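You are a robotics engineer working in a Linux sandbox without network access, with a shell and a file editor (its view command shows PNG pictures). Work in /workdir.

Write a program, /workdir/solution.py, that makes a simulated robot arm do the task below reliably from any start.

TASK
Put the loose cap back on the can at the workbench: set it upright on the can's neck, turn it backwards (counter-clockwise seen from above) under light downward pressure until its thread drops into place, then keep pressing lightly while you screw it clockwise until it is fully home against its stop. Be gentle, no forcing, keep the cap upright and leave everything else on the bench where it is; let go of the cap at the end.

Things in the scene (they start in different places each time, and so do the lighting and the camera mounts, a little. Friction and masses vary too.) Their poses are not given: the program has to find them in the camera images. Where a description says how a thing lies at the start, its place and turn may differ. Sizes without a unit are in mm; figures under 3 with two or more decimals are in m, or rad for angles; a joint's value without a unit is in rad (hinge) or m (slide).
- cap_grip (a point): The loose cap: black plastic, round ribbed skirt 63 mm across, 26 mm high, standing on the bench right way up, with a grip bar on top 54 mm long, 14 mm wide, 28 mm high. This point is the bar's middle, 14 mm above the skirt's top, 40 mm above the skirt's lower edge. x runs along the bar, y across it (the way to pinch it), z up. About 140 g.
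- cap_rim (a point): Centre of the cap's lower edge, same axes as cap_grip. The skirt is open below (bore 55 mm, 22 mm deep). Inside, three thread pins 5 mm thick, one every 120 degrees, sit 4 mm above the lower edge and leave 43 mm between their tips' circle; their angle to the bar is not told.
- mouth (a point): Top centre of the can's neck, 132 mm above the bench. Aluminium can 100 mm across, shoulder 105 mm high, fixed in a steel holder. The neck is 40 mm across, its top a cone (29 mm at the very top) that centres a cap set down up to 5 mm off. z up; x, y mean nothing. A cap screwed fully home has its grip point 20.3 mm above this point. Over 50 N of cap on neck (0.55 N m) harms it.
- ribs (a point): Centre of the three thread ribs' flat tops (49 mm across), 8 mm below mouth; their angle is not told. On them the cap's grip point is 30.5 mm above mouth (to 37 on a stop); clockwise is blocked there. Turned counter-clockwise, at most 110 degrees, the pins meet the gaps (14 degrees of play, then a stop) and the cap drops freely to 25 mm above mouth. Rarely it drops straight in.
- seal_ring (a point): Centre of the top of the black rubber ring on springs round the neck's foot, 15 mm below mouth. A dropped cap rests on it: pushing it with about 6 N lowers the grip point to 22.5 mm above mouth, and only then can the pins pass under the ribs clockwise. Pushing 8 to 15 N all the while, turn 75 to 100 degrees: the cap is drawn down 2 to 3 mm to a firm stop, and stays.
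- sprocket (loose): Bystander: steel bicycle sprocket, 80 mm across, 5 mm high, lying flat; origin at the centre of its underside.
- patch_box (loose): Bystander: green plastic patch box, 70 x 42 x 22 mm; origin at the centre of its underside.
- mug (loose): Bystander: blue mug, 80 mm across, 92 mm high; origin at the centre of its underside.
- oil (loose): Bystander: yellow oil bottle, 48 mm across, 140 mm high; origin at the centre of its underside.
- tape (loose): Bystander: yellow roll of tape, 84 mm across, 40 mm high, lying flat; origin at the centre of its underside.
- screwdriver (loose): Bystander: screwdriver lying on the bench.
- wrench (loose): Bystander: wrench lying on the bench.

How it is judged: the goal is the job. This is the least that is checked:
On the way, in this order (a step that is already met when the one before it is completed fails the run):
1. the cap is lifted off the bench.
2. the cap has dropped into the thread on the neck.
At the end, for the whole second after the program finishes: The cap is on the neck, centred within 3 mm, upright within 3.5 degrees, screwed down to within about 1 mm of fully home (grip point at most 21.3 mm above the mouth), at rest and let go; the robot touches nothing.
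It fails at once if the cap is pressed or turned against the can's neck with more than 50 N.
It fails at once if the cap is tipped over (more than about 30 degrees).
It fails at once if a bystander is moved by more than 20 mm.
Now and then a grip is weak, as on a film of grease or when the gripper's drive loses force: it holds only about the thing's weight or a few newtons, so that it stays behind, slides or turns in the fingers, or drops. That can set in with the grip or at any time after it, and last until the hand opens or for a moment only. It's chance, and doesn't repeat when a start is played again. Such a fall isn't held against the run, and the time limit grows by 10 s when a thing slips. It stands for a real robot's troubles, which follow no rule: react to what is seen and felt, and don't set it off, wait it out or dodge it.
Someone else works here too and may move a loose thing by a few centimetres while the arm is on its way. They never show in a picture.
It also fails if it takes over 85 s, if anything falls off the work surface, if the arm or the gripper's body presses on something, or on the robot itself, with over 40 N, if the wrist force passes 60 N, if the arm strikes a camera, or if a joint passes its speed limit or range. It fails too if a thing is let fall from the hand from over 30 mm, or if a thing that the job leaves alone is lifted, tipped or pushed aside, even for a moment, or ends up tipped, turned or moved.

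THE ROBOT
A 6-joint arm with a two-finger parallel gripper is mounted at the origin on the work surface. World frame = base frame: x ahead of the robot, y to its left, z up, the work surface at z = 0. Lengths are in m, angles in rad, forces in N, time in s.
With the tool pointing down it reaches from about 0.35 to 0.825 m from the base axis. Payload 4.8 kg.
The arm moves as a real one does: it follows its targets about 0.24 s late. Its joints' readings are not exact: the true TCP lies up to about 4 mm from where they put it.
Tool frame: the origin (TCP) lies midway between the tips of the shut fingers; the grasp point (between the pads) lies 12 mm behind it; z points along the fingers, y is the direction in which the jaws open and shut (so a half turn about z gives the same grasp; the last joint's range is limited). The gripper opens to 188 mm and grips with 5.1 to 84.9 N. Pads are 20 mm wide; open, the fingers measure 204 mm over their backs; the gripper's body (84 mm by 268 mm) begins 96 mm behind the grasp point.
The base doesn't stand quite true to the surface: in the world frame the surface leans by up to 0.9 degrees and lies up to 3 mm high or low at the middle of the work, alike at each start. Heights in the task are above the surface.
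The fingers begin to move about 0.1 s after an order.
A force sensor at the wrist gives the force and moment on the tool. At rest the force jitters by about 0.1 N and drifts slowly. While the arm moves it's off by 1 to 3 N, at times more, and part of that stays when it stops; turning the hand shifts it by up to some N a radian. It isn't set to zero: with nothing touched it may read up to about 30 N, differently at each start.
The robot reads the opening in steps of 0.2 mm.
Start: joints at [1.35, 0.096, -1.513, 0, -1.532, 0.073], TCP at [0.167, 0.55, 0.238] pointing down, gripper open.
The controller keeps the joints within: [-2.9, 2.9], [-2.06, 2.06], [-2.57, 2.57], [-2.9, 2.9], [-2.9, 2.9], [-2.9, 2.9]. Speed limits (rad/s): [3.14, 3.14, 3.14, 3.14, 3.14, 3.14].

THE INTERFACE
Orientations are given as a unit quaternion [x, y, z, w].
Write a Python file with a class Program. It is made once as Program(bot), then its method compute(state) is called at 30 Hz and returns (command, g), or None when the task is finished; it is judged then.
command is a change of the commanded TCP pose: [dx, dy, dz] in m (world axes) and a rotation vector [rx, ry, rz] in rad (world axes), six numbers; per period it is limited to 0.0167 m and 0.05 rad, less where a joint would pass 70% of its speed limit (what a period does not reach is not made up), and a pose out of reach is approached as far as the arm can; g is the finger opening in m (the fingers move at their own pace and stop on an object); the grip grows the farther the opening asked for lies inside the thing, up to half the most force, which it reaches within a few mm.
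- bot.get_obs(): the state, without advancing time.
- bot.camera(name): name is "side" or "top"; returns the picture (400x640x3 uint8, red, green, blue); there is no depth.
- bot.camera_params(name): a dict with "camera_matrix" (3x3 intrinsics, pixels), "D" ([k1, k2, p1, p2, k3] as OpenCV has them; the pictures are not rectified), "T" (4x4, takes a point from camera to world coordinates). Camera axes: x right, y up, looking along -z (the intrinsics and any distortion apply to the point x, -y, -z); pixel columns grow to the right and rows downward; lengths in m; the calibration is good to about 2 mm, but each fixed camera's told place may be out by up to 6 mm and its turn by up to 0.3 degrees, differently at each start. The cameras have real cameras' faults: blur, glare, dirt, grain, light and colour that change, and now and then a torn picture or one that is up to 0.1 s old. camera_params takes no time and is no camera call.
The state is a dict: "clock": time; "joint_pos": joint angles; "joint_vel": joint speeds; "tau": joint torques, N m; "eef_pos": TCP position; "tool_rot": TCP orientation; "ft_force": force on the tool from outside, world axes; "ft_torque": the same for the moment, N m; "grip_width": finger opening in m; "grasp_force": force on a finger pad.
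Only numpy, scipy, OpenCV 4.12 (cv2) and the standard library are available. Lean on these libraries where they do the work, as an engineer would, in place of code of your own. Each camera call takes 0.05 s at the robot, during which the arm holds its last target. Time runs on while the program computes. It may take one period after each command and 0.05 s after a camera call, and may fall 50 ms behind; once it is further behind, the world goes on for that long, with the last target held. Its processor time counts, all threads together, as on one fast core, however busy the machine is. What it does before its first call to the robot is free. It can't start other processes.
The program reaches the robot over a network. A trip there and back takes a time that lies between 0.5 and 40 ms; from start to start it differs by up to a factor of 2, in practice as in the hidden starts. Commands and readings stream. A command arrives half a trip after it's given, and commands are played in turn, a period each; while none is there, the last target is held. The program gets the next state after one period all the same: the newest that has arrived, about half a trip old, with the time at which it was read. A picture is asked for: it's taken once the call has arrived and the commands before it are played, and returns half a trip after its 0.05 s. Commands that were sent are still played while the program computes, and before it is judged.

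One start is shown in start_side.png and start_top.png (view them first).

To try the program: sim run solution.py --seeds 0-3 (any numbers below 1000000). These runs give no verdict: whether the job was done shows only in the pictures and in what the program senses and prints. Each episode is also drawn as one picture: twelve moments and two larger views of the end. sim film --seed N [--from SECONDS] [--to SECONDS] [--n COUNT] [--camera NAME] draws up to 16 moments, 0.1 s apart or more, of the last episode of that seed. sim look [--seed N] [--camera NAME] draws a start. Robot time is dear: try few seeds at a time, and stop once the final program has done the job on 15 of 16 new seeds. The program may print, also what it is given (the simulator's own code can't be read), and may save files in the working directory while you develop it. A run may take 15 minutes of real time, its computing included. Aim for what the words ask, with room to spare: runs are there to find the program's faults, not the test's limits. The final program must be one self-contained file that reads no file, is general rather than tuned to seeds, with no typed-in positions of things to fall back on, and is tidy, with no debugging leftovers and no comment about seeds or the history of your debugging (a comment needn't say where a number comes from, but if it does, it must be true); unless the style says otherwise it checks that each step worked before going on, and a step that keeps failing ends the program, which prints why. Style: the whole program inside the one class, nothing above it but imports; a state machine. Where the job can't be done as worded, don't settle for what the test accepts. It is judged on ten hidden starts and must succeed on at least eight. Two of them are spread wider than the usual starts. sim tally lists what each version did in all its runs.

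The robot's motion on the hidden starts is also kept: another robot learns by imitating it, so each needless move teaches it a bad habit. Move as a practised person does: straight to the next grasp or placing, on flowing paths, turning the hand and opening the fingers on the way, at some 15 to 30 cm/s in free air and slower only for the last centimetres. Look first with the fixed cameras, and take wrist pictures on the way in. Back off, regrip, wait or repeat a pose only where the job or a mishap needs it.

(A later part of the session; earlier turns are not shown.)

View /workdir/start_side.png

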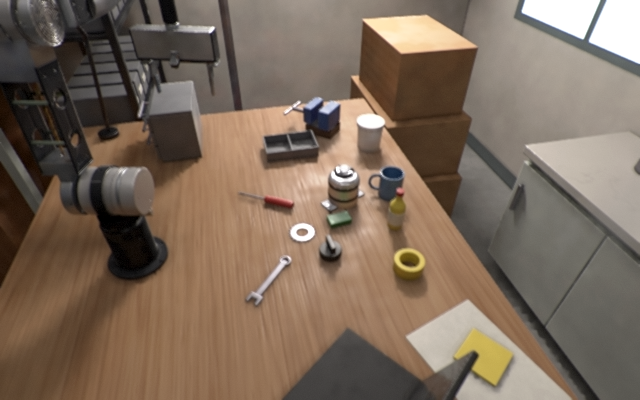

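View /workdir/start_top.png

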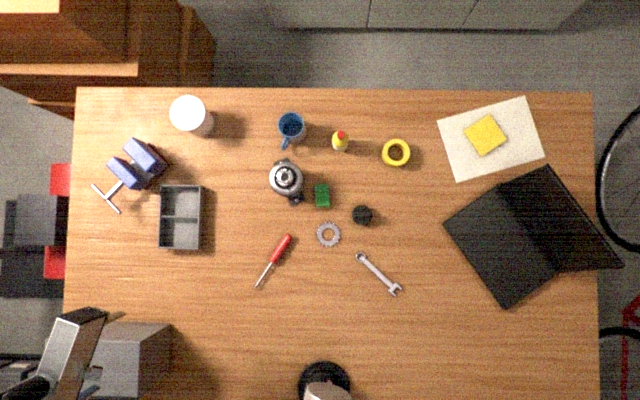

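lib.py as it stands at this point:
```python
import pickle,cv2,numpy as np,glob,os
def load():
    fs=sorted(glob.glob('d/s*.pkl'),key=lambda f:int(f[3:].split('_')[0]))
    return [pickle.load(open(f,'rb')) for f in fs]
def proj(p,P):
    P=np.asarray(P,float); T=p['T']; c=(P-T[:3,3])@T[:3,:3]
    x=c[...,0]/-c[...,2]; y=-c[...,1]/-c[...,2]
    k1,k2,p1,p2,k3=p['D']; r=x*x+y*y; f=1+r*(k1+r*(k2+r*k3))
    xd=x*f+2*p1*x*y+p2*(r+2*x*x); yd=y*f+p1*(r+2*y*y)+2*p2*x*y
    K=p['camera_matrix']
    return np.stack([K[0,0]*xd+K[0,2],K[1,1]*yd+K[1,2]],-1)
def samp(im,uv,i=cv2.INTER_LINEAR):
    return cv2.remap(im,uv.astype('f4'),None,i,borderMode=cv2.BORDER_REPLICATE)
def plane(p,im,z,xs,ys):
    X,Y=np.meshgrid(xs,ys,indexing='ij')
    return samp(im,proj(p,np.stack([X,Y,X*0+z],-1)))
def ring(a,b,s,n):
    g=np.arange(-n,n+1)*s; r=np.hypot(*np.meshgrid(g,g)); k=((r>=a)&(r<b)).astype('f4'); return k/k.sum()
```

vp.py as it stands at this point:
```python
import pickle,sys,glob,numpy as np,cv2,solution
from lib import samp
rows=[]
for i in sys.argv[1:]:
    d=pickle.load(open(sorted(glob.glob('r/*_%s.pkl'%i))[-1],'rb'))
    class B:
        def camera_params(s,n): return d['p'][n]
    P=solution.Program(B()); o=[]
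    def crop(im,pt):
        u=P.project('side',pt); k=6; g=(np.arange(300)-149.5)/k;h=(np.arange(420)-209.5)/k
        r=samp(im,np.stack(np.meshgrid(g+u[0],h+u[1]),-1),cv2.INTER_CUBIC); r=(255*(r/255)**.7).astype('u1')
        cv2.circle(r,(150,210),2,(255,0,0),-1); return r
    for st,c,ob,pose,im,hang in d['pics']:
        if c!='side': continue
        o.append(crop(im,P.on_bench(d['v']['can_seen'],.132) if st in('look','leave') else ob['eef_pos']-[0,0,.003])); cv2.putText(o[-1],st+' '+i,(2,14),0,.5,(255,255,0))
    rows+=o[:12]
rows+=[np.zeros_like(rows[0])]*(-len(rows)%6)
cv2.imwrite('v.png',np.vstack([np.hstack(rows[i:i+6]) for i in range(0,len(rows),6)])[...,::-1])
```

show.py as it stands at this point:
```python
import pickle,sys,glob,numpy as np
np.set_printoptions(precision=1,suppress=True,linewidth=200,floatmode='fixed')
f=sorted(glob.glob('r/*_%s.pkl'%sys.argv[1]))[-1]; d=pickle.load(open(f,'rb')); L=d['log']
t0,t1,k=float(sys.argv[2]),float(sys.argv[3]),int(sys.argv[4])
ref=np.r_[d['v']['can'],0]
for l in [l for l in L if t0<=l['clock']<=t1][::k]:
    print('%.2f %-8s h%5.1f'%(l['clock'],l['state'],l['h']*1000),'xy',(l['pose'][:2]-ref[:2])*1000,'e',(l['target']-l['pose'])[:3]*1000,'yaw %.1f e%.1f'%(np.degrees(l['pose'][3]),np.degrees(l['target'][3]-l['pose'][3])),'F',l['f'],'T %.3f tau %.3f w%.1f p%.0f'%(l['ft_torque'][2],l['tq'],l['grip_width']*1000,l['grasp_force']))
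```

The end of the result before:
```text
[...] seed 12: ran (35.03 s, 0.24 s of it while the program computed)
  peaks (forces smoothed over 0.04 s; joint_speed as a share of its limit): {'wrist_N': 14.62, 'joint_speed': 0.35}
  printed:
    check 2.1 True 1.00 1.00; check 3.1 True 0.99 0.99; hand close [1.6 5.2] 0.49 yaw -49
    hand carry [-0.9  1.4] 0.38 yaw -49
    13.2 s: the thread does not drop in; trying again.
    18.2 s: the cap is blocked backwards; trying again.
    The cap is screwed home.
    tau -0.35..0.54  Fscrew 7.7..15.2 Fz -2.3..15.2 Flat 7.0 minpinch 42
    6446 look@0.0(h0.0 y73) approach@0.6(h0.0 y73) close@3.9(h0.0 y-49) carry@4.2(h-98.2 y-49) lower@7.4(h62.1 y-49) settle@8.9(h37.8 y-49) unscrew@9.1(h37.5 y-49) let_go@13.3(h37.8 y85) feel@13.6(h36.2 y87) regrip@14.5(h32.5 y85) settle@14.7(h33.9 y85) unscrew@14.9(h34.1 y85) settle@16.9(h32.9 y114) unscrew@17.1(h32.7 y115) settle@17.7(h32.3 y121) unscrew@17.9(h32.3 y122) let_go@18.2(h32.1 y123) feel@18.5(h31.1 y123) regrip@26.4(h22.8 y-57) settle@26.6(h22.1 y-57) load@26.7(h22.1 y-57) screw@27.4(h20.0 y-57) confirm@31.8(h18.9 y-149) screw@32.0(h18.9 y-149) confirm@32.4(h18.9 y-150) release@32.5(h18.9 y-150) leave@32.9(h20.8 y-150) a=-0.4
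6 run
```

```bash
cd /workdir; cat > vp.py <<'E'
import pickle,sys,glob,numpy as np,cv2,solution
from lib import samp
o=[]
for i in sys.argv[1:]:
    d=pickle.load(open(sorted(glob.glob('r/*_%s.pkl'%i))[-1],'rb'))
    class B:
        def camera_params(s,n): return d['p'][n]
    P=solution.Program(B())
    for st,c,ob,pose,im,hang in d['pics']:
        if st=='look' and c=='top': continue
        u=P.project(c,P.on_bench(d['v']['cap_side'],.04) if c=='side' else ob['eef_pos']+[0,0,.2]); k=4 if c=='side' else 2; g=(np.arange(300)-149.5)/k
        r=samp(im,np.stack(np.meshgrid(g+u[0],g+u[1]),-1),cv2.INTER_CUBIC)
        o.append(r); cv2.putText(o[-1],st+' '+i+' z%.0f'%(ob['eef_pos'][2]*1000),(2,14),0,.5,(255,255,0))
o+=[np.zeros_like(o[0])]*(-len(o)%6)
cv2.imwrite('v.png',np.vstack([np.hstack(o[i:i+6]) for i in range(0,len(o),6)])[...,::-1])
E
python3 vp.py 292 8432 6446 12606; python3 show.py 6446 8.6 18.6 6; python3 show.py 4504 11.4 15.8 3;  python3 show.py 8432 19.5 22.9 2;  python3 show.py 292 31.2 31.9 1
```

View /workdir/v.png

```text
8.62 lower    h 39.1 xy [-4.8  6.0] e [ 0.0  0.1 -2.8] yaw -48.7 e-0.1 F [ 0.5  0.6 -0.4] T 0.658 tau 0.146 w13.7 p42
8.82 lower    h 37.9 xy [-4.8  6.2] e [ 0.0 -0.1 -3.5] yaw -48.7 e-0.1 F [0.5 1.5 3.8] T 0.656 tau 0.159 w13.7 p42
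9.03 settle   h 37.5 xy [-4.8  6.4] e [ 0.1 -0.1 -2.6] yaw -48.7 e-0.1 F [0.4 1.8 9.0] T 0.654 tau 0.161 w13.7 p42
9.22 unscrew  h 37.5 xy [-4.9  6.4] e [-0.2 -0.3 -2.0] yaw -48.6 e4.4 F [0.4 1.6 9.9] T 0.629 tau -0.172 w13.7 p42
9.43 unscrew  h 37.5 xy [-5.4  6.0] e [ 0.1 -0.3 -1.9] yaw -45.5 e8.2 F [-0.6  0.3  9.7] T 0.564 tau -0.219 w13.7 p42
9.62 unscrew  h 37.5 xy [-5.5  6.1] e [-0.0 -0.7 -1.5] yaw -39.7 e9.2 F [ 0.2  0.6 10.3] T 0.507 tau -0.208 w13.7 p42
9.82 unscrew  h 37.6 xy [-5.5  6.1] e [-0.2 -1.0 -1.4] yaw -32.9 e9.3 F [0.1 0.8 9.8] T 0.422 tau -0.206 w13.7 p42
10.03 unscrew  h 37.6 xy [-5.8  6.2] e [ 0.0 -1.5 -1.0] yaw -26.1 e9.3 F [-0.1  0.3 10.5] T 0.347 tau -0.212 w13.7 p42
10.22 unscrew  h 37.5 xy [-6.1  6.3] e [ 0.3 -2.0 -0.9] yaw -19.1 e9.3 F [-0.5  0.2  9.8] T 0.264 tau -0.214 w13.7 p42
10.43 unscrew  h 37.6 xy [-5.9  6.5] e [ 0.1 -2.5 -0.6] yaw -12.2 e9.2 F [-0.8  0.3 10.8] T 0.163 tau -0.221 w13.7 p42
10.62 unscrew  h 37.6 xy [-5.9  6.5] e [ 0.1 -2.9  0.0] yaw -5.3 e9.2 F [-0.4  0.6 11.0] T 0.059 tau -0.218 w13.7 p42
10.82 unscrew  h 37.6 xy [-6.1  6.1] e [ 0.3 -2.9  0.7] yaw 1.6 e9.2 F [-0.3  0.1 11.5] T -0.035 tau -0.210 w13.7 p42
11.03 unscrew  h 37.6 xy [-6.5  5.8] e [ 0.8 -3.0  1.4] yaw 8.4 e9.2 F [ 0.3  0.3 12.0] T -0.129 tau -0.209 w13.7 p42
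11.22 unscrew  h 37.7 xy [-6.8  5.6] e [ 1.3 -3.1  1.5] yaw 15.3 e9.2 F [-0.1 -0.5  8.7] T -0.216 tau -0.202 w13.7 p42
11.43 unscrew  h 37.8 xy [-6.5  5.5] e [ 1.2 -3.4  1.4] yaw 22.2 e9.2 F [-0.8  0.6  7.0] T -0.326 tau -0.194 w13.7 p42
11.62 unscrew  h 37.8 xy [-6.3  5.3] e [ 1.3 -3.5  1.4] yaw 29.1 e9.2 F [-0.3  0.2  8.0] T -0.405 tau -0.192 w13.7 p42
11.82 unscrew  h 37.9 xy [-6.1  4.9] e [ 1.4 -3.3  1.3] yaw 35.9 e9.2 F [-0.8  0.1  7.3] T -0.474 tau -0.195 w13.7 p42
12.03 unscrew  h 37.9 xy [-6.4  4.5] e [ 2.0 -3.1  1.3] yaw 42.8 e9.2 F [-0.4 -1.1  7.8] T -0.576 tau -0.208 w13.7 p42
12.22 unscrew  h 38.0 xy [-6.6  4.0] e [ 2.4 -2.9  1.2] yaw 49.7 e9.2 F [-1.6 -1.1  7.3] T -0.650 tau -0.222 w13.7 p42
12.43 unscrew  h 38.0 xy [-6.4  3.5] e [ 2.5 -2.6  1.2] yaw 56.5 e9.2 F [-1.3 -1.1  7.4] T -0.705 tau -0.220 w13.7 p42
12.62 unscrew  h 38.0 xy [-6.1  3.2] e [ 2.6 -2.3  1.2] yaw 63.4 e9.2 F [-1.3 -0.3  7.9] T -0.773 tau -0.215 w13.7 p42
12.82 unscrew  h 38.0 xy [-5.7  3.0] e [ 2.5 -2.3  1.2] yaw 70.3 e9.2 F [-1.3 -1.0  7.9] T -0.812 tau -0.209 w13.7 p42
13.03 unscrew  h 37.9 xy [-5.1  3.0] e [ 2.2 -2.3  1.3] yaw 77.2 e9.2 F [-0.5 -1.1  7.0] T -0.820 tau -0.193 w13.7 p42
13.22 unscrew  h 37.9 xy [-4.3  3.4] e [ 0.9 -2.7  1.4] yaw 84.0 e0.0 F [-0.1 -0.4  7.4] T -0.848 tau -0.190 w13.7 p42
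13.43 let_go   h 36.6 xy [-3.9  4.1] e [-0.3 -0.7  1.3] yaw 87.7 e-2.6 F [0.2 0.3 0.8] T -0.813 tau 0.155 w20.5 p0
13.62 feel     h 35.7 xy [-3.9  4.1] e [-0.2 -0.8  1.1] yaw 86.1 e-1.0 F [0.3 0.2 1.0] T -0.808 tau 0.133 w39.7 p0
13.82 feel     h 34.5 xy [-4.1  4.2] e [-0.1 -0.9  0.4] yaw 85.5 e-0.4 F [0.1 0.1 1.2] T -0.816 tau 0.148 w40.1 p0
14.03 feel     h 34.5 xy [-3.9  4.0] e [-0.2 -0.6 -1.7] yaw 85.4 e-0.2 F [0.5 0.3 1.4] T -0.812 tau 0.142 w40.1 p0
14.22 feel     h 33.4 xy [-3.3  3.2] e [-0.8  0.1 -2.6] yaw 85.4 e-0.2 F [0.8 0.5 2.1] T -0.806 tau 0.162 w40.1 p0
14.43 feel     h 32.6 xy [-2.7  2.9] e [-1.5  0.4 -1.0] yaw 85.4 e-0.2 F [1.5 0.6 4.7] T -0.795 tau 0.162 w40.1 p2
14.62 regrip   h 32.7 xy [-1.3  2.9] e [-2.9  0.4 -1.1] yaw 85.4 e-0.2 F [ 5.7 -0.0  5.5] T -0.763 tau 0.211 w26.8 p2
14.82 settle   h 34.0 xy [-2.2  3.5] e [-1.9 -0.2 -0.7] yaw 85.2 e-0.1 F [0.9 0.5 6.7] T -0.819 tau 0.157 w13.9 p45
15.03 unscrew  h 34.1 xy [-2.1  3.2] e [-2.1  0.1 -0.8] yaw 85.4 e1.6 F [ 1.8 -0.7  6.7] T -0.801 tau 0.041 w13.9 p46
15.22 unscrew  h 34.0 xy [-2.1  3.3] e [-2.0 -0.0 -0.7] yaw 86.1 e4.3 F [ 2.5 -0.2  5.9] T -0.839 tau -0.180 w13.9 p46
15.43 unscrew  h 34.0 xy [-2.5  3.4] e [-1.4 -0.2 -1.0] yaw 89.2 e4.6 F [3.2 0.4 5.1] T -0.856 tau -0.177 w13.9 p46
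15.62 unscrew  h 34.1 xy [-3.1  3.5] e [-0.5 -0.2 -1.2] yaw 92.7 e4.6 F [ 3.0 -0.1  5.5] T -0.880 tau -0.204 w13.9 p46
15.82 unscrew  h 34.2 xy [-3.2  2.8] e [-0.1  0.3 -1.4] yaw 96.0 e4.7 F [ 4.4 -1.4  6.0] T -0.866 tau -0.208 w13.9 p46
16.02 unscrew  h 34.0 xy [-3.2  2.8] e [ 0.5  0.0 -1.1] yaw 99.5 e4.7 F [ 5.1 -0.9  6.4] T -0.881 tau -0.227 w13.9 p46
16.23 unscrew  h 33.7 xy [-2.9  3.0] e [ 0.7 -0.3 -0.9] yaw 103.0 e4.7 F [ 4.7 -0.8  7.7] T -0.898 tau -0.235 w13.9 p46
16.43 unscrew  h 33.6 xy [-2.7  2.7] e [ 0.9 -0.2 -0.8] yaw 106.4 e4.7 F [ 4.1 -1.5  6.8] T -0.895 tau -0.255 w13.9 p46
16.62 unscrew  h 33.3 xy [-2.6  2.0] e [ 1.2  0.4 -0.5] yaw 109.7 e4.8 F [ 4.4 -0.8  6.3] T -0.914 tau -0.294 w13.9 p46
16.82 unscrew  h 33.0 xy [-2.4  1.4] e [ 1.7  0.7 -0.2] yaw 113.2 e1.9 F [ 4.0 -1.7  6.4] T -0.889 tau -0.264 w13.9 p46
17.02 settle   h 32.7 xy [-2.1  1.1] e [1.8 0.8 0.1] yaw 115.1 e-0.0 F [ 3.2 -1.2  6.6] T -0.848 tau -0.255 w13.9 p46
17.23 unscrew  h 32.7 xy [-2.0  1.1] e [1.8 0.7 0.2] yaw 115.3 e2.7 F [ 2.7 -0.9  6.6] T -0.852 tau -0.259 w13.9 p45
17.43 unscrew  h 32.4 xy [-2.0  0.9] e [1.8 0.7 0.4] yaw 117.2 e4.3 F [ 2.4 -1.1  6.2] T -0.836 tau -0.258 w13.9 p45
17.62 unscrew  h 32.3 xy [-1.8  0.6] e [1.7 0.8 0.5] yaw 120.3 e4.6 F [ 2.0 -0.8  5.6] T -0.844 tau -0.287 w13.9 p45
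17.82 settle   h 32.3 xy [-1.6  0.1] e [ 1.8  1.3 -0.0] yaw 122.3 e-1.5 F [ 1.3 -2.0  5.1] T -0.854 tau 0.033 w13.9 p45
18.02 unscrew  h 32.1 xy [-1.6  0.2] e [1.6 1.0 0.1] yaw 121.5 e1.7 F [-0.3 -2.0  6.2] T -0.707 tau 0.148 w13.9 p45
18.23 let_go   h 32.1 xy [-1.3  0.1] e [0.0 0.0 0.0] yaw 122.6 e0.0 F [ 0.7 -2.6  5.3] T -0.895 tau -0.355 w13.9 p45
18.43 let_go   h 30.9 xy [-0.7  2.7] e [-0.6 -2.7  1.1] yaw 123.6 e-1.0 F [-0.2  0.0  0.0] T -0.697 tau 0.135 w27.0 p0
11.41 unscrew  h 29.9 xy [-5.8 -1.9] e [-0.8  1.2  0.1] yaw 46.2 e9.2 F [-1.1 -1.8  6.3] T -0.166 tau -0.239 w13.7 p42
11.51 unscrew  h 29.8 xy [-5.8 -2.5] e [-0.8  1.5  0.2] yaw 49.6 e9.2 F [-1.4 -2.6  8.9] T -0.170 tau -0.264 w13.7 p42
11.61 unscrew  h 29.7 xy [-5.8 -2.8] e [-0.7  1.6  0.3] yaw 53.1 e9.2 F [-1.5 -3.0  9.2] T -0.141 tau -0.259 w13.7 p42
11.71 unscrew  h 29.3 xy [-5.3 -3.0] e [-1.1  1.6  0.8] yaw 56.5 e9.2 F [-1.1 -2.3  7.5] T -0.068 tau -0.181 w13.7 p42
11.81 settle   h 28.6 xy [-4.5 -3.0] e [-2.1  1.7  1.0] yaw 60.2 e2.8 F [ 0.7 -2.6  6.1] T -0.033 tau -0.175 w13.7 p42
11.91 settle   h 28.1 xy [-4.6 -3.3] e [-1.9  1.8  0.3] yaw 62.9 e0.1 F [ 0.8 -3.3  2.0] T -0.007 tau -0.140 w13.7 p42
12.01 settle   h 27.7 xy [-4.8 -3.6] e [-1.6  1.7 -0.5] yaw 63.5 e-0.6 F [ 1.5 -4.7  0.9] T 0.041 tau -0.094 w13.7 p42
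12.11 settle   h 27.3 xy [-5.0 -3.7] e [-1.3  1.5 -1.3] yaw 63.6 e-0.6 F [ 1.4 -4.2  1.4] T 0.018 tau -0.111 w13.7 p42
12.21 load     h 26.7 xy [-5.1 -3.8] e [-1.1  1.3 -1.9] yaw 63.6 e-0.6 F [ 1.5 -4.3  1.3] T -0.004 tau -0.133 w13.7 p42
12.31 load     h 26.0 xy [-5.1 -3.8] e [-0.9  1.1 -2.4] yaw 63.6 e-0.6 F [ 1.8 -4.0  1.1] T -0.020 tau -0.131 w13.7 p42
12.41 load     h 25.3 xy [-5.0 -3.8] e [-1.0  0.8 -2.8] yaw 63.5 e-0.5 F [ 1.2 -4.0  1.1] T -0.016 tau -0.051 w13.7 p42
12.51 load     h 24.8 xy [-4.9 -3.8] e [-1.0  0.6 -3.5] yaw 63.5 e-0.5 F [ 0.5 -4.1  3.4] T 0.005 tau 0.052 w13.7 p42
12.61 load     h 24.2 xy [-4.9 -3.9] e [-1.0  0.4 -3.6] yaw 63.4 e-0.4 F [ 0.4 -3.8  4.3] T 0.007 tau 0.181 w13.7 p42
12.71 load     h 23.6 xy [-4.9 -3.9] e [-1.1  0.3 -3.7] yaw 63.3 e-0.3 F [-0.2 -2.9  5.3] T 0.039 tau 0.221 w13.7 p42
12.81 load     h 22.9 xy [-4.9 -4.0] e [-1.1  0.3 -3.4] yaw 63.2 e-0.2 F [-0.4 -2.8  6.1] T 0.053 tau 0.226 w13.7 p42
12.91 load     h 21.9 xy [-4.9 -4.0] e [-1.1  0.2 -2.6] yaw 63.2 e-0.2 F [-0.0 -2.2  7.2] T 0.058 tau 0.224 w13.7 p42
13.01 screw    h 21.3 xy [-4.9 -4.0] e [-1.2  0.2 -2.2] yaw 63.2 e-0.9 F [-0.1 -2.2  7.7] T 0.065 tau 0.188 w13.7 p42
13.11 screw    h 21.0 xy [-4.9 -4.0] e [-1.3  0.2 -2.0] yaw 63.1 e-3.0 F [-0.3 -2.0  8.2] T 0.100 tau 0.276 w13.7 p42
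13.21 screw    h 20.8 xy [-4.8 -3.9] e [-1.5  0.1 -2.0] yaw 62.5 e-4.7 F [ 0.1 -2.0  8.0] T 0.099 tau 0.292 w13.7 p42
13.31 screw    h 20.5 xy [-4.8 -3.8] e [-1.6 -0.0 -1.8] yaw 61.1 e-5.8 F [ 0.5 -1.9  8.1] T 0.102 tau 0.302 w13.7 p42
13.41 screw    h 20.2 xy [-4.7 -3.5] e [-1.7 -0.2 -1.7] yaw 59.3 e-6.7 F [ 0.4 -1.7  8.4] T 0.107 tau 0.302 w13.7 p42
13.51 screw    h 19.9 xy [-4.7 -3.3] e [-1.8 -0.3 -1.4] yaw 57.1 e-7.7 F [ 0.5 -1.0  8.6] T 0.091 tau 0.307 w13.7 p42
13.61 screw    h 19.7 xy [-4.7 -3.1] e [-1.9 -0.4 -1.2] yaw 54.6 e-8.8 F [ 0.6 -0.8  8.6] T 0.102 tau 0.311 w13.7 p42
13.71 screw    h 19.3 xy [-4.9 -3.0] e [-1.9 -0.4 -0.8] yaw 51.6 e-10.0 F [ 0.2 -1.3  8.9] T 0.087 tau 0.326 w13.7 p42
13.81 screw    h 19.0 xy [-4.9 -2.8] e [-2.0 -0.4 -0.5] yaw 48.3 e-10.9 F [ 0.7 -0.9  9.9] T 0.070 tau 0.330 w13.7 p42
13.91 screw    h 18.6 xy [-5.0 -2.6] e [-2.0 -0.5 -0.1] yaw 44.5 e-11.5 F [ 0.1 -0.3  9.9] T 0.061 tau 0.341 w13.7 p42
14.01 screw    h 18.6 xy [-5.1 -2.4] e [-2.0 -0.6 -0.1] yaw 40.5 e-11.7 F [ 0.0 -0.0 11.8] T 0.097 tau 0.372 w13.7 p42
14.11 confirm  h 18.6 xy [-5.1 -2.1] e [-1.5 -1.4  0.1] yaw 36.3 e1.4 F [-0.6  0.2 14.4] T 0.106 tau 0.410 w13.7 p42
14.21 confirm  h 18.6 xy [-5.1 -2.0] e [-1.5 -1.6  0.1] yaw 33.2 e4.5 F [-1.0  0.3 15.7] T 0.085 tau 0.384 w13.7 p42
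14.31 screw    h 18.6 xy [-5.1 -2.0] e [-1.5 -1.6  0.5] yaw 33.7 e3.8 F [-0.8  0.4 15.4] T -0.122 tau -0.159 w13.7 p42
14.41 screw    h 18.6 xy [-5.1 -2.0] e [-1.7 -1.4  1.1] yaw 34.7 e0.7 F [-0.2  0.0 15.2] T -0.344 tau -0.426 w13.7 p42
14.51 screw    h 18.5 xy [-5.1 -2.1] e [-1.8 -1.1  1.5] yaw 35.5 e-4.0 F [-0.4 -0.2 15.2] T -0.328 tau -0.424 w13.7 p42
14.61 screw    h 18.6 xy [-5.1 -2.0] e [-1.9 -1.0  1.9] yaw 34.8 e-7.7 F [-0.6  0.2 14.8] T -0.108 tau 0.161 w13.7 p42
14.71 screw    h 18.5 xy [-5.1 -1.9] e [-1.6 -1.5  2.2] yaw 33.0 e0.0 F [-0.8  0.3 15.5] T 0.109 tau 0.423 w13.7 p42
14.81 confirm  h 18.5 xy [-5.1 -1.8] e [-1.6 -1.7  2.3] yaw 30.0 e3.0 F [-0.7  0.8 15.8] T 0.082 tau 0.402 w13.7 p42
14.91 confirm  h 18.5 xy [-5.1 -1.8] e [-1.6 -1.7  2.2] yaw 29.7 e3.3 F [-0.3  0.4 16.1] T 0.005 tau -0.041 w13.7 p42
15.01 screw    h 18.5 xy [-5.1 -1.8] e [-1.7 -1.6  3.0] yaw 30.4 e1.3 F [-0.2  0.1 15.7] T -0.278 tau -0.328 w13.7 p42
15.11 screw    h 18.5 xy [-5.1 -1.8] e [-1.8 -1.3  3.5] yaw 31.1 e-2.9 F [-0.3  0.0 15.6] T -0.351 tau -0.408 w13.7 p42
15.21 screw    h 18.5 xy [-5.1 -1.8] e [-1.9 -1.2  3.9] yaw 30.7 e-6.8 F [ 0.0  0.1 15.1] T -0.187 tau 0.108 w13.7 p42
15.31 confirm  h 18.6 xy [-5.2 -1.7] e [-1.6 -1.7  4.0] yaw 29.3 e0.8 F [ 0.6 -0.3 13.7] T 0.050 tau 0.372 w13.7 p42
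15.41 confirm  h 18.6 xy [-5.3 -1.5] e [-1.5 -2.0  4.0] yaw 27.3 e2.8 F [ 0.1 -0.3 12.0] T 0.006 tau 0.312 w13.7 p42
15.51 screw    h 18.6 xy [-5.3 -1.5] e [-1.5 -1.9  4.0] yaw 27.7 e2.2 F [ 0.5 -0.4 11.7] T -0.144 tau -0.158 w13.7 p42
15.61 screw    h 18.6 xy [-5.3 -1.5] e [-1.5 -1.8  4.0] yaw 28.2 e-0.3 F [ 0.4 -0.8 11.7] T -0.267 tau -0.296 w13.7 p42
15.71 screw    h 18.6 xy [-5.4 -1.5] e [-1.6 -1.6  4.0] yaw 28.5 e-4.6 F [ 0.8 -0.6 11.7] T -0.263 tau 0.053 w13.7 p42
19.52 screw    h 19.2 xy [ 1.3 -1.2] e [-1.9  2.2  1.4] yaw -32.9 e-2.5 F [-0.1  0.4 10.2] T 0.383 tau 0.368 w13.7 p42
19.59 screw    h 19.2 xy [ 1.3 -1.2] e [-1.9  2.2  1.4] yaw -33.4 e-2.5 F [-0.4  0.3 10.1] T 0.388 tau 0.363 w13.7 p42
19.66 screw    h 19.2 xy [ 1.3 -1.2] e [-1.9  2.2  1.4] yaw -34.0 e-2.5 F [-0.5  0.5 10.3] T 0.386 tau 0.358 w13.7 p42
19.73 screw    h 19.2 xy [ 1.3 -1.2] e [-1.9  2.2  1.4] yaw -34.6 e-2.5 F [-0.4  0.7 10.3] T 0.378 tau 0.353 w13.7 p42
19.79 screw    h 19.2 xy [ 1.3 -1.1] e [-1.9  2.2  1.4] yaw -35.2 e-2.5 F [-0.3  0.6 10.3] T 0.387 tau 0.370 w13.7 p42
19.86 screw    h 19.2 xy [ 1.3 -1.1] e [-1.8  2.2  1.4] yaw -35.7 e-2.5 F [-0.4  1.1 10.3] T 0.421 tau 0.412 w13.7 p42
19.93 confirm  h 19.2 xy [ 1.2 -1.1] e [-1.8  2.1  1.4] yaw -36.3 e0.3 F [-1.3  0.5 10.4] T 0.446 tau 0.431 w13.7 p42
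19.99 confirm  h 19.2 xy [ 1.1 -1.1] e [-1.8  2.1  1.4] yaw -36.6 e0.6 F [-2.5  0.8 10.6] T 0.450 tau 0.461 w13.7 p42
20.06 confirm  h 19.2 xy [ 1.1 -1.1] e [-1.7  2.1  1.5] yaw -36.6 e0.7 F [-2.2  0.9 10.5] T 0.458 tau 0.044 w13.7 p42
20.12 screw    h 19.2 xy [ 1.1 -1.1] e [-1.8  2.1  1.5] yaw -36.5 e0.3 F [-2.4  0.9 10.5] T 0.380 tau 0.007 w13.7 p42
20.19 screw    h 19.2 xy [ 1.1 -1.1] e [-1.9  2.2  1.4] yaw -36.4 e-0.4 F [-2.1  0.9 10.4] T 0.317 tau -0.042 w13.7 p42
20.26 screw    h 19.2 xy [ 1.1 -1.1] e [-1.9  2.2  1.5] yaw -36.3 e-1.1 F [-2.2  0.8 10.4] T 0.294 tau -0.058 w13.7 p42
20.32 screw    h 19.2 xy [ 1.1 -1.1] e [-2.0  2.3  1.5] yaw -36.3 e-1.6 F [-2.1  1.0 10.5] T 0.312 tau 0.282 w13.7 p42
20.39 screw    h 19.2 xy [ 1.1 -1.1] e [-2.1  2.3  1.5] yaw -36.5 e-2.0 F [-2.2  1.2 10.4] T 0.405 tau 0.390 w13.7 p42
20.46 confirm  h 19.2 xy [ 1.0 -1.1] e [-2.1  2.2  1.5] yaw -36.9 e0.2 F [-2.3  1.0 10.9] T 0.483 tau 0.485 w13.7 p42
20.52 confirm  h 19.2 xy [ 1.0 -1.1] e [-2.0  2.2  1.5] yaw -37.2 e0.5 F [-3.3  0.8 11.1] T 0.474 tau 0.472 w13.7 p42
20.59 confirm  h 19.2 xy [ 1.0 -1.1] e [-2.0  2.2  1.5] yaw -37.2 e0.5 F [-3.4  0.8 11.2] T 0.480 tau 0.159 w13.7 p42
20.66 screw    h 19.2 xy [ 1.0 -1.1] e [-2.1  2.3  1.5] yaw -37.1 e0.2 F [-3.2  0.9 11.1] T 0.427 tau 0.047 w13.7 p42
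20.73 screw    h 19.2 xy [ 1.0 -1.1] e [-2.3  2.3  1.5] yaw -37.0 e-0.5 F [-3.2  0.9 11.0] T 0.375 tau 0.010 w13.7 p42
20.79 screw    h 19.2 xy [ 1.0 -1.1] e [-2.4  2.4  1.5] yaw -36.9 e-1.1 F [-3.3  0.9 11.1] T 0.357 tau 0.033 w13.7 p42
20.86 screw    h 19.1 xy [ 1.0 -1.1] e [-2.5  2.4  1.6] yaw -37.0 e-1.7 F [-2.6  1.0 11.5] T 0.377 tau 0.362 w13.7 p42
20.93 screw    h 19.0 xy [ 0.9 -1.1] e [-2.5  2.4  1.7] yaw -37.2 e0.0 F [-2.0  1.0 11.7] T 0.491 tau 0.492 w13.7 p42
20.99 confirm  h 19.0 xy [ 0.8 -1.0] e [-2.4  2.4  1.6] yaw -37.5 e0.4 F [-1.5  0.3 10.6] T 0.478 tau 0.490 w13.7 p42
21.06 confirm  h 19.0 xy [ 0.7 -1.0] e [-2.4  2.3  1.6] yaw -37.6 e0.4 F [-1.1  0.9 10.1] T 0.486 tau 0.403 w13.7 p42
21.12 confirm  h 19.0 xy [ 0.7 -1.0] e [-2.3  2.3  1.6] yaw -37.6 e0.4 F [-0.5  1.0  9.9] T 0.468 tau 0.079 w13.7 p42
21.19 screw    h 19.0 xy [ 0.7 -1.0] e [-2.3  2.3  1.6] yaw -37.5 e-0.2 F [-0.2  0.8  9.6] T 0.422 tau 0.029 w13.7 p42
21.26 screw    h 19.0 xy [ 0.7 -1.0] e [-2.3  2.4  1.6] yaw -37.4 e-0.8 F [-0.3  0.9  9.6] T 0.393 tau -0.001 w13.7 p42
21.32 screw    h 19.0 xy [ 0.7 -1.0] e [-2.3  2.4  1.6] yaw -37.4 e-1.4 F [-0.4  0.9  9.6] T 0.382 tau 0.274 w13.7 p42
21.39 screw    h 19.0 xy [ 0.7 -1.0] e [-2.2  2.4  1.6] yaw -37.5 e-1.9 F [-0.5  0.7  9.9] T 0.463 tau 0.439 w13.7 p42
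21.46 confirm  h 19.0 xy [ 0.6 -1.0] e [-2.2  2.3  1.6] yaw -37.8 e0.2 F [-0.8  0.9  9.9] T 0.533 tau 0.527 w13.7 p42
21.52 release  h 19.0 xy [ 0.6 -0.9] e [-2.2  2.3  2.9] yaw -38.1 e0.4 F [-0.6  1.2  9.9] T 0.547 tau 0.562 w13.7 p42
21.59 release  h 19.0 xy [ 0.6 -1.0] e [-2.2  2.3  7.0] yaw -38.1 e0.4 F [-0.7  1.2  9.8] T 0.546 tau 0.245 w13.7 p42
21.66 release  h 19.0 xy [ 0.6 -1.0] e [-2.2  2.3  7.0] yaw -38.0 e0.3 F [-0.7  1.4  9.8] T 0.506 tau 0.101 w13.7 p42
21.73 release  h 19.1 xy [ 0.6 -0.9] e [-2.2  2.2  6.9] yaw -37.9 e0.2 F [-0.3  1.2  8.3] T 0.453 tau 0.053 w13.7 p42
21.79 release  h 19.4 xy [ 0.6 -0.9] e [-2.2  2.2  6.6] yaw -37.8 e0.2 F [-0.4  1.2  7.8] T 0.410 tau 0.029 w13.7 p42
21.86 release  h 19.7 xy [ 0.6 -0.9] e [-2.2  2.2  6.4] yaw -37.8 e0.1 F [-0.1  1.1  7.6] T 0.392 tau 0.008 w13.7 p42
21.93 release  h 19.8 xy [ 0.6 -0.9] e [-2.2  2.2  6.2] yaw -37.7 e0.1 F [-0.0  1.5  7.4] T 0.372 tau -0.009 w13.7 p42
21.99 release  h 19.9 xy [ 0.6 -0.9] e [-2.2  2.2  6.2] yaw -37.7 e0.1 F [-0.2  1.2  7.1] T 0.367 tau -0.017 w13.7 p42
22.06 release  h 19.9 xy [ 0.6 -0.9] e [-2.2  2.2  6.2] yaw -37.7 e0.0 F [-0.1  1.2  6.9] T 0.354 tau -0.010 w13.7 p42
22.12 release  h 19.9 xy [ 0.6 -0.9] e [-2.2  2.2  6.2] yaw -37.7 e0.0 F [-0.1  1.3  6.6] T 0.343 tau -0.026 w13.7 p42
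22.19 release  h 19.7 xy [ 0.6 -0.9] e [-2.2  2.2  6.3] yaw -37.8 e0.1 F [-0.1  1.1  4.6] T 0.189 tau -0.061 w15.6 p0
22.26 leave    h 19.3 xy [-0.5 -1.1] e [-1.1  2.4  7.4] yaw -37.8 e0.1 F [-0.0  0.9  0.4] T 0.203 tau -0.150 w27.0 p0
22.32 leave    h 20.5 xy [-1.5 -1.6] e [-0.1  2.9  9.3] yaw -37.8 e0.2 F [-0.8  0.3  1.7] T 0.196 tau -0.142 w42.0 p0
22.39 leave    h 21.9 xy [-1.9 -2.2] e [ 0.4  3.5 14.6] yaw -37.9 e0.2 F [-0.2  0.6  1.7] T 0.191 tau -0.140 w49.6 p0
22.46 leave    h 24.0 xy [-2.2 -3.0] e [ 0.6  4.3 22.5] yaw -37.9 e0.3 F [-0.0  0.4  1.6] T 0.192 tau -0.148 w51.5 p0
22.52 leave    h 27.3 xy [-2.3 -3.4] e [ 0.7  4.7 31.2] yaw -37.9 e0.3 F [-0.0 -0.2  1.4] T 0.201 tau -0.143 w51.9 p0
22.59 leave    h 32.6 xy [-2.1 -1.9] e [ 0.5  3.2 38.0] yaw -37.8 e0.1 F [0.6 0.7 0.8] T 0.190 tau -0.140 w51.9 p0
22.66 leave    h 40.3 xy [-1.8 -1.2] e [ 0.2  2.5 40.3] yaw -37.7 e0.1 F [-0.7  0.2  1.0] T 0.199 tau -0.141 w51.9 p0
22.73 leave    h 49.7 xy [-1.4 -0.6] e [-0.2  1.9 37.6] yaw -37.7 e0.0 F [-0.7  0.1  0.5] T 0.195 tau -0.143 w51.9 p0
22.79 leave    h 59.7 xy [-1.1 -0.0] e [-0.5  1.3 30.6] yaw -37.6 e-0.0 F [-0.5  0.0  2.4] T 0.202 tau -0.150 w51.9 p0
22.86 leave    h 69.1 xy [-0.8  0.5] e [-0.8  0.8 21.9] yaw -37.6 e-0.1 F [-0.5  0.1  3.0] T 0.211 tau -0.146 w51.9 p0
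31.20 screw    h 18.7 xy [1.6 3.2] e [ 1.7 -2.0 -0.5] yaw 32.5 e-2.7 F [-0.5 -0.9 10.1] T 0.192 tau 0.409 w13.7 p42
31.23 screw    h 18.7 xy [1.5 3.2] e [ 1.7 -2.1 -0.5] yaw 32.2 e-2.7 F [-0.9 -0.8 10.2] T 0.201 tau 0.428 w13.7 p42
31.27 screw    h 18.7 xy [1.5 3.2] e [ 1.7 -2.1 -0.5] yaw 32.0 e-2.7 F [-1.0 -0.9 10.2] T 0.214 tau 0.425 w13.7 p42
31.30 screw    h 18.7 xy [1.5 3.2] e [ 1.7 -2.2 -0.5] yaw 31.7 e-2.7 F [-0.8 -1.1 10.2] T 0.202 tau 0.439 w13.7 p42
31.33 screw    h 18.7 xy [1.5 3.3] e [ 1.7 -2.2 -0.5] yaw 31.4 e-2.7 F [-0.7 -1.4 10.2] T 0.212 tau 0.441 w13.7 p42
31.37 screw    h 18.7 xy [1.5 3.3] e [ 1.8 -2.3 -0.5] yaw 31.1 e-2.7 F [-0.4 -1.3 10.2] T 0.217 tau 0.445 w13.7 p42
31.40 screw    h 18.7 xy [1.5 3.4] e [ 1.8 -2.4 -0.5] yaw 30.8 e-2.7 F [-0.5 -1.2 10.2] T 0.234 tau 0.447 w13.7 p42
31.43 screw    h 18.7 xy [1.5 3.4] e [ 1.8 -2.4 -0.5] yaw 30.6 e-2.8 F [-0.5 -1.4 10.0] T 0.264 tau 0.476 w13.7 p42
31.47 screw    h 18.8 xy [1.4 3.5] e [ 1.7 -2.3 -0.5] yaw 30.3 e0.0 F [-0.4 -1.4  9.9] T 0.297 tau 0.535 w13.7 p42
31.50 confirm  h 18.7 xy [1.4 3.5] e [ 1.7 -2.3 -0.5] yaw 30.1 e0.2 F [-0.2 -1.2  9.9] T 0.359 tau 0.600 w13.7 p42
31.53 release  h 18.7 xy [1.4 3.5] e [ 1.8 -2.3  1.4] yaw 29.9 e0.5 F [-0.3 -1.1 10.0] T 0.388 tau 0.647 w13.7 p43
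31.57 release  h 18.8 xy [1.4 3.5] e [ 1.8 -2.3  5.1] yaw 29.8 e0.6 F [-0.7 -1.2 10.3] T 0.396 tau 0.646 w13.7 p43
31.60 release  h 18.8 xy [1.4 3.5] e [ 1.8 -2.3  7.0] yaw 29.8 e0.6 F [-0.9 -1.2 10.5] T 0.384 tau 0.416 w13.7 p43
31.63 release  h 18.8 xy [1.4 3.5] e [ 1.8 -2.3  7.0] yaw 29.8 e0.5 F [-0.9 -1.2 10.4] T 0.370 tau 0.173 w13.7 p43
31.67 release  h 18.7 xy [1.4 3.5] e [ 1.8 -2.3  7.0] yaw 29.9 e0.5 F [-0.9 -1.1 10.3] T 0.322 tau 0.139 w13.7 p42
31.70 release  h 18.7 xy [1.4 3.5] e [ 1.8 -2.3  7.0] yaw 30.0 e0.4 F [-0.7 -1.0 10.3] T 0.266 tau 0.093 w13.7 p42
31.73 release  h 18.8 xy [1.4 3.5] e [ 1.8 -2.3  7.0] yaw 30.1 e0.3 F [-0.0 -0.8  9.5] T 0.208 tau 0.045 w13.7 p42
31.77 release  h 18.8 xy [1.3 3.5] e [ 1.8 -2.3  6.9] yaw 30.2 e0.2 F [ 0.6 -0.5  8.1] T 0.171 tau 0.012 w13.7 p42
31.80 release  h 19.1 xy [1.3 3.5] e [ 1.8 -2.3  6.6] yaw 30.2 e0.1 F [ 0.6 -0.5  7.3] T 0.134 tau -0.015 w13.7 p42
31.83 release  h 19.5 xy [1.3 3.5] e [ 1.8 -2.3  6.3] yaw 30.3 e0.0 F [ 0.4 -0.5  7.1] T 0.098 tau -0.036 w13.7 p42
31.87 release  h 19.8 xy [1.3 3.5] e [ 1.8 -2.3  6.0] yaw 30.3 e-0.0 F [ 0.3 -0.8  6.9] T 0.079 tau -0.068 w13.7 p42
31.90 release  h 19.9 xy [1.3 3.5] e [ 1.8 -2.3  5.8] yaw 30.4 e-0.0 F [ 0.2 -0.9  6.2] T 0.059 tau -0.082 w13.7 p42
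```

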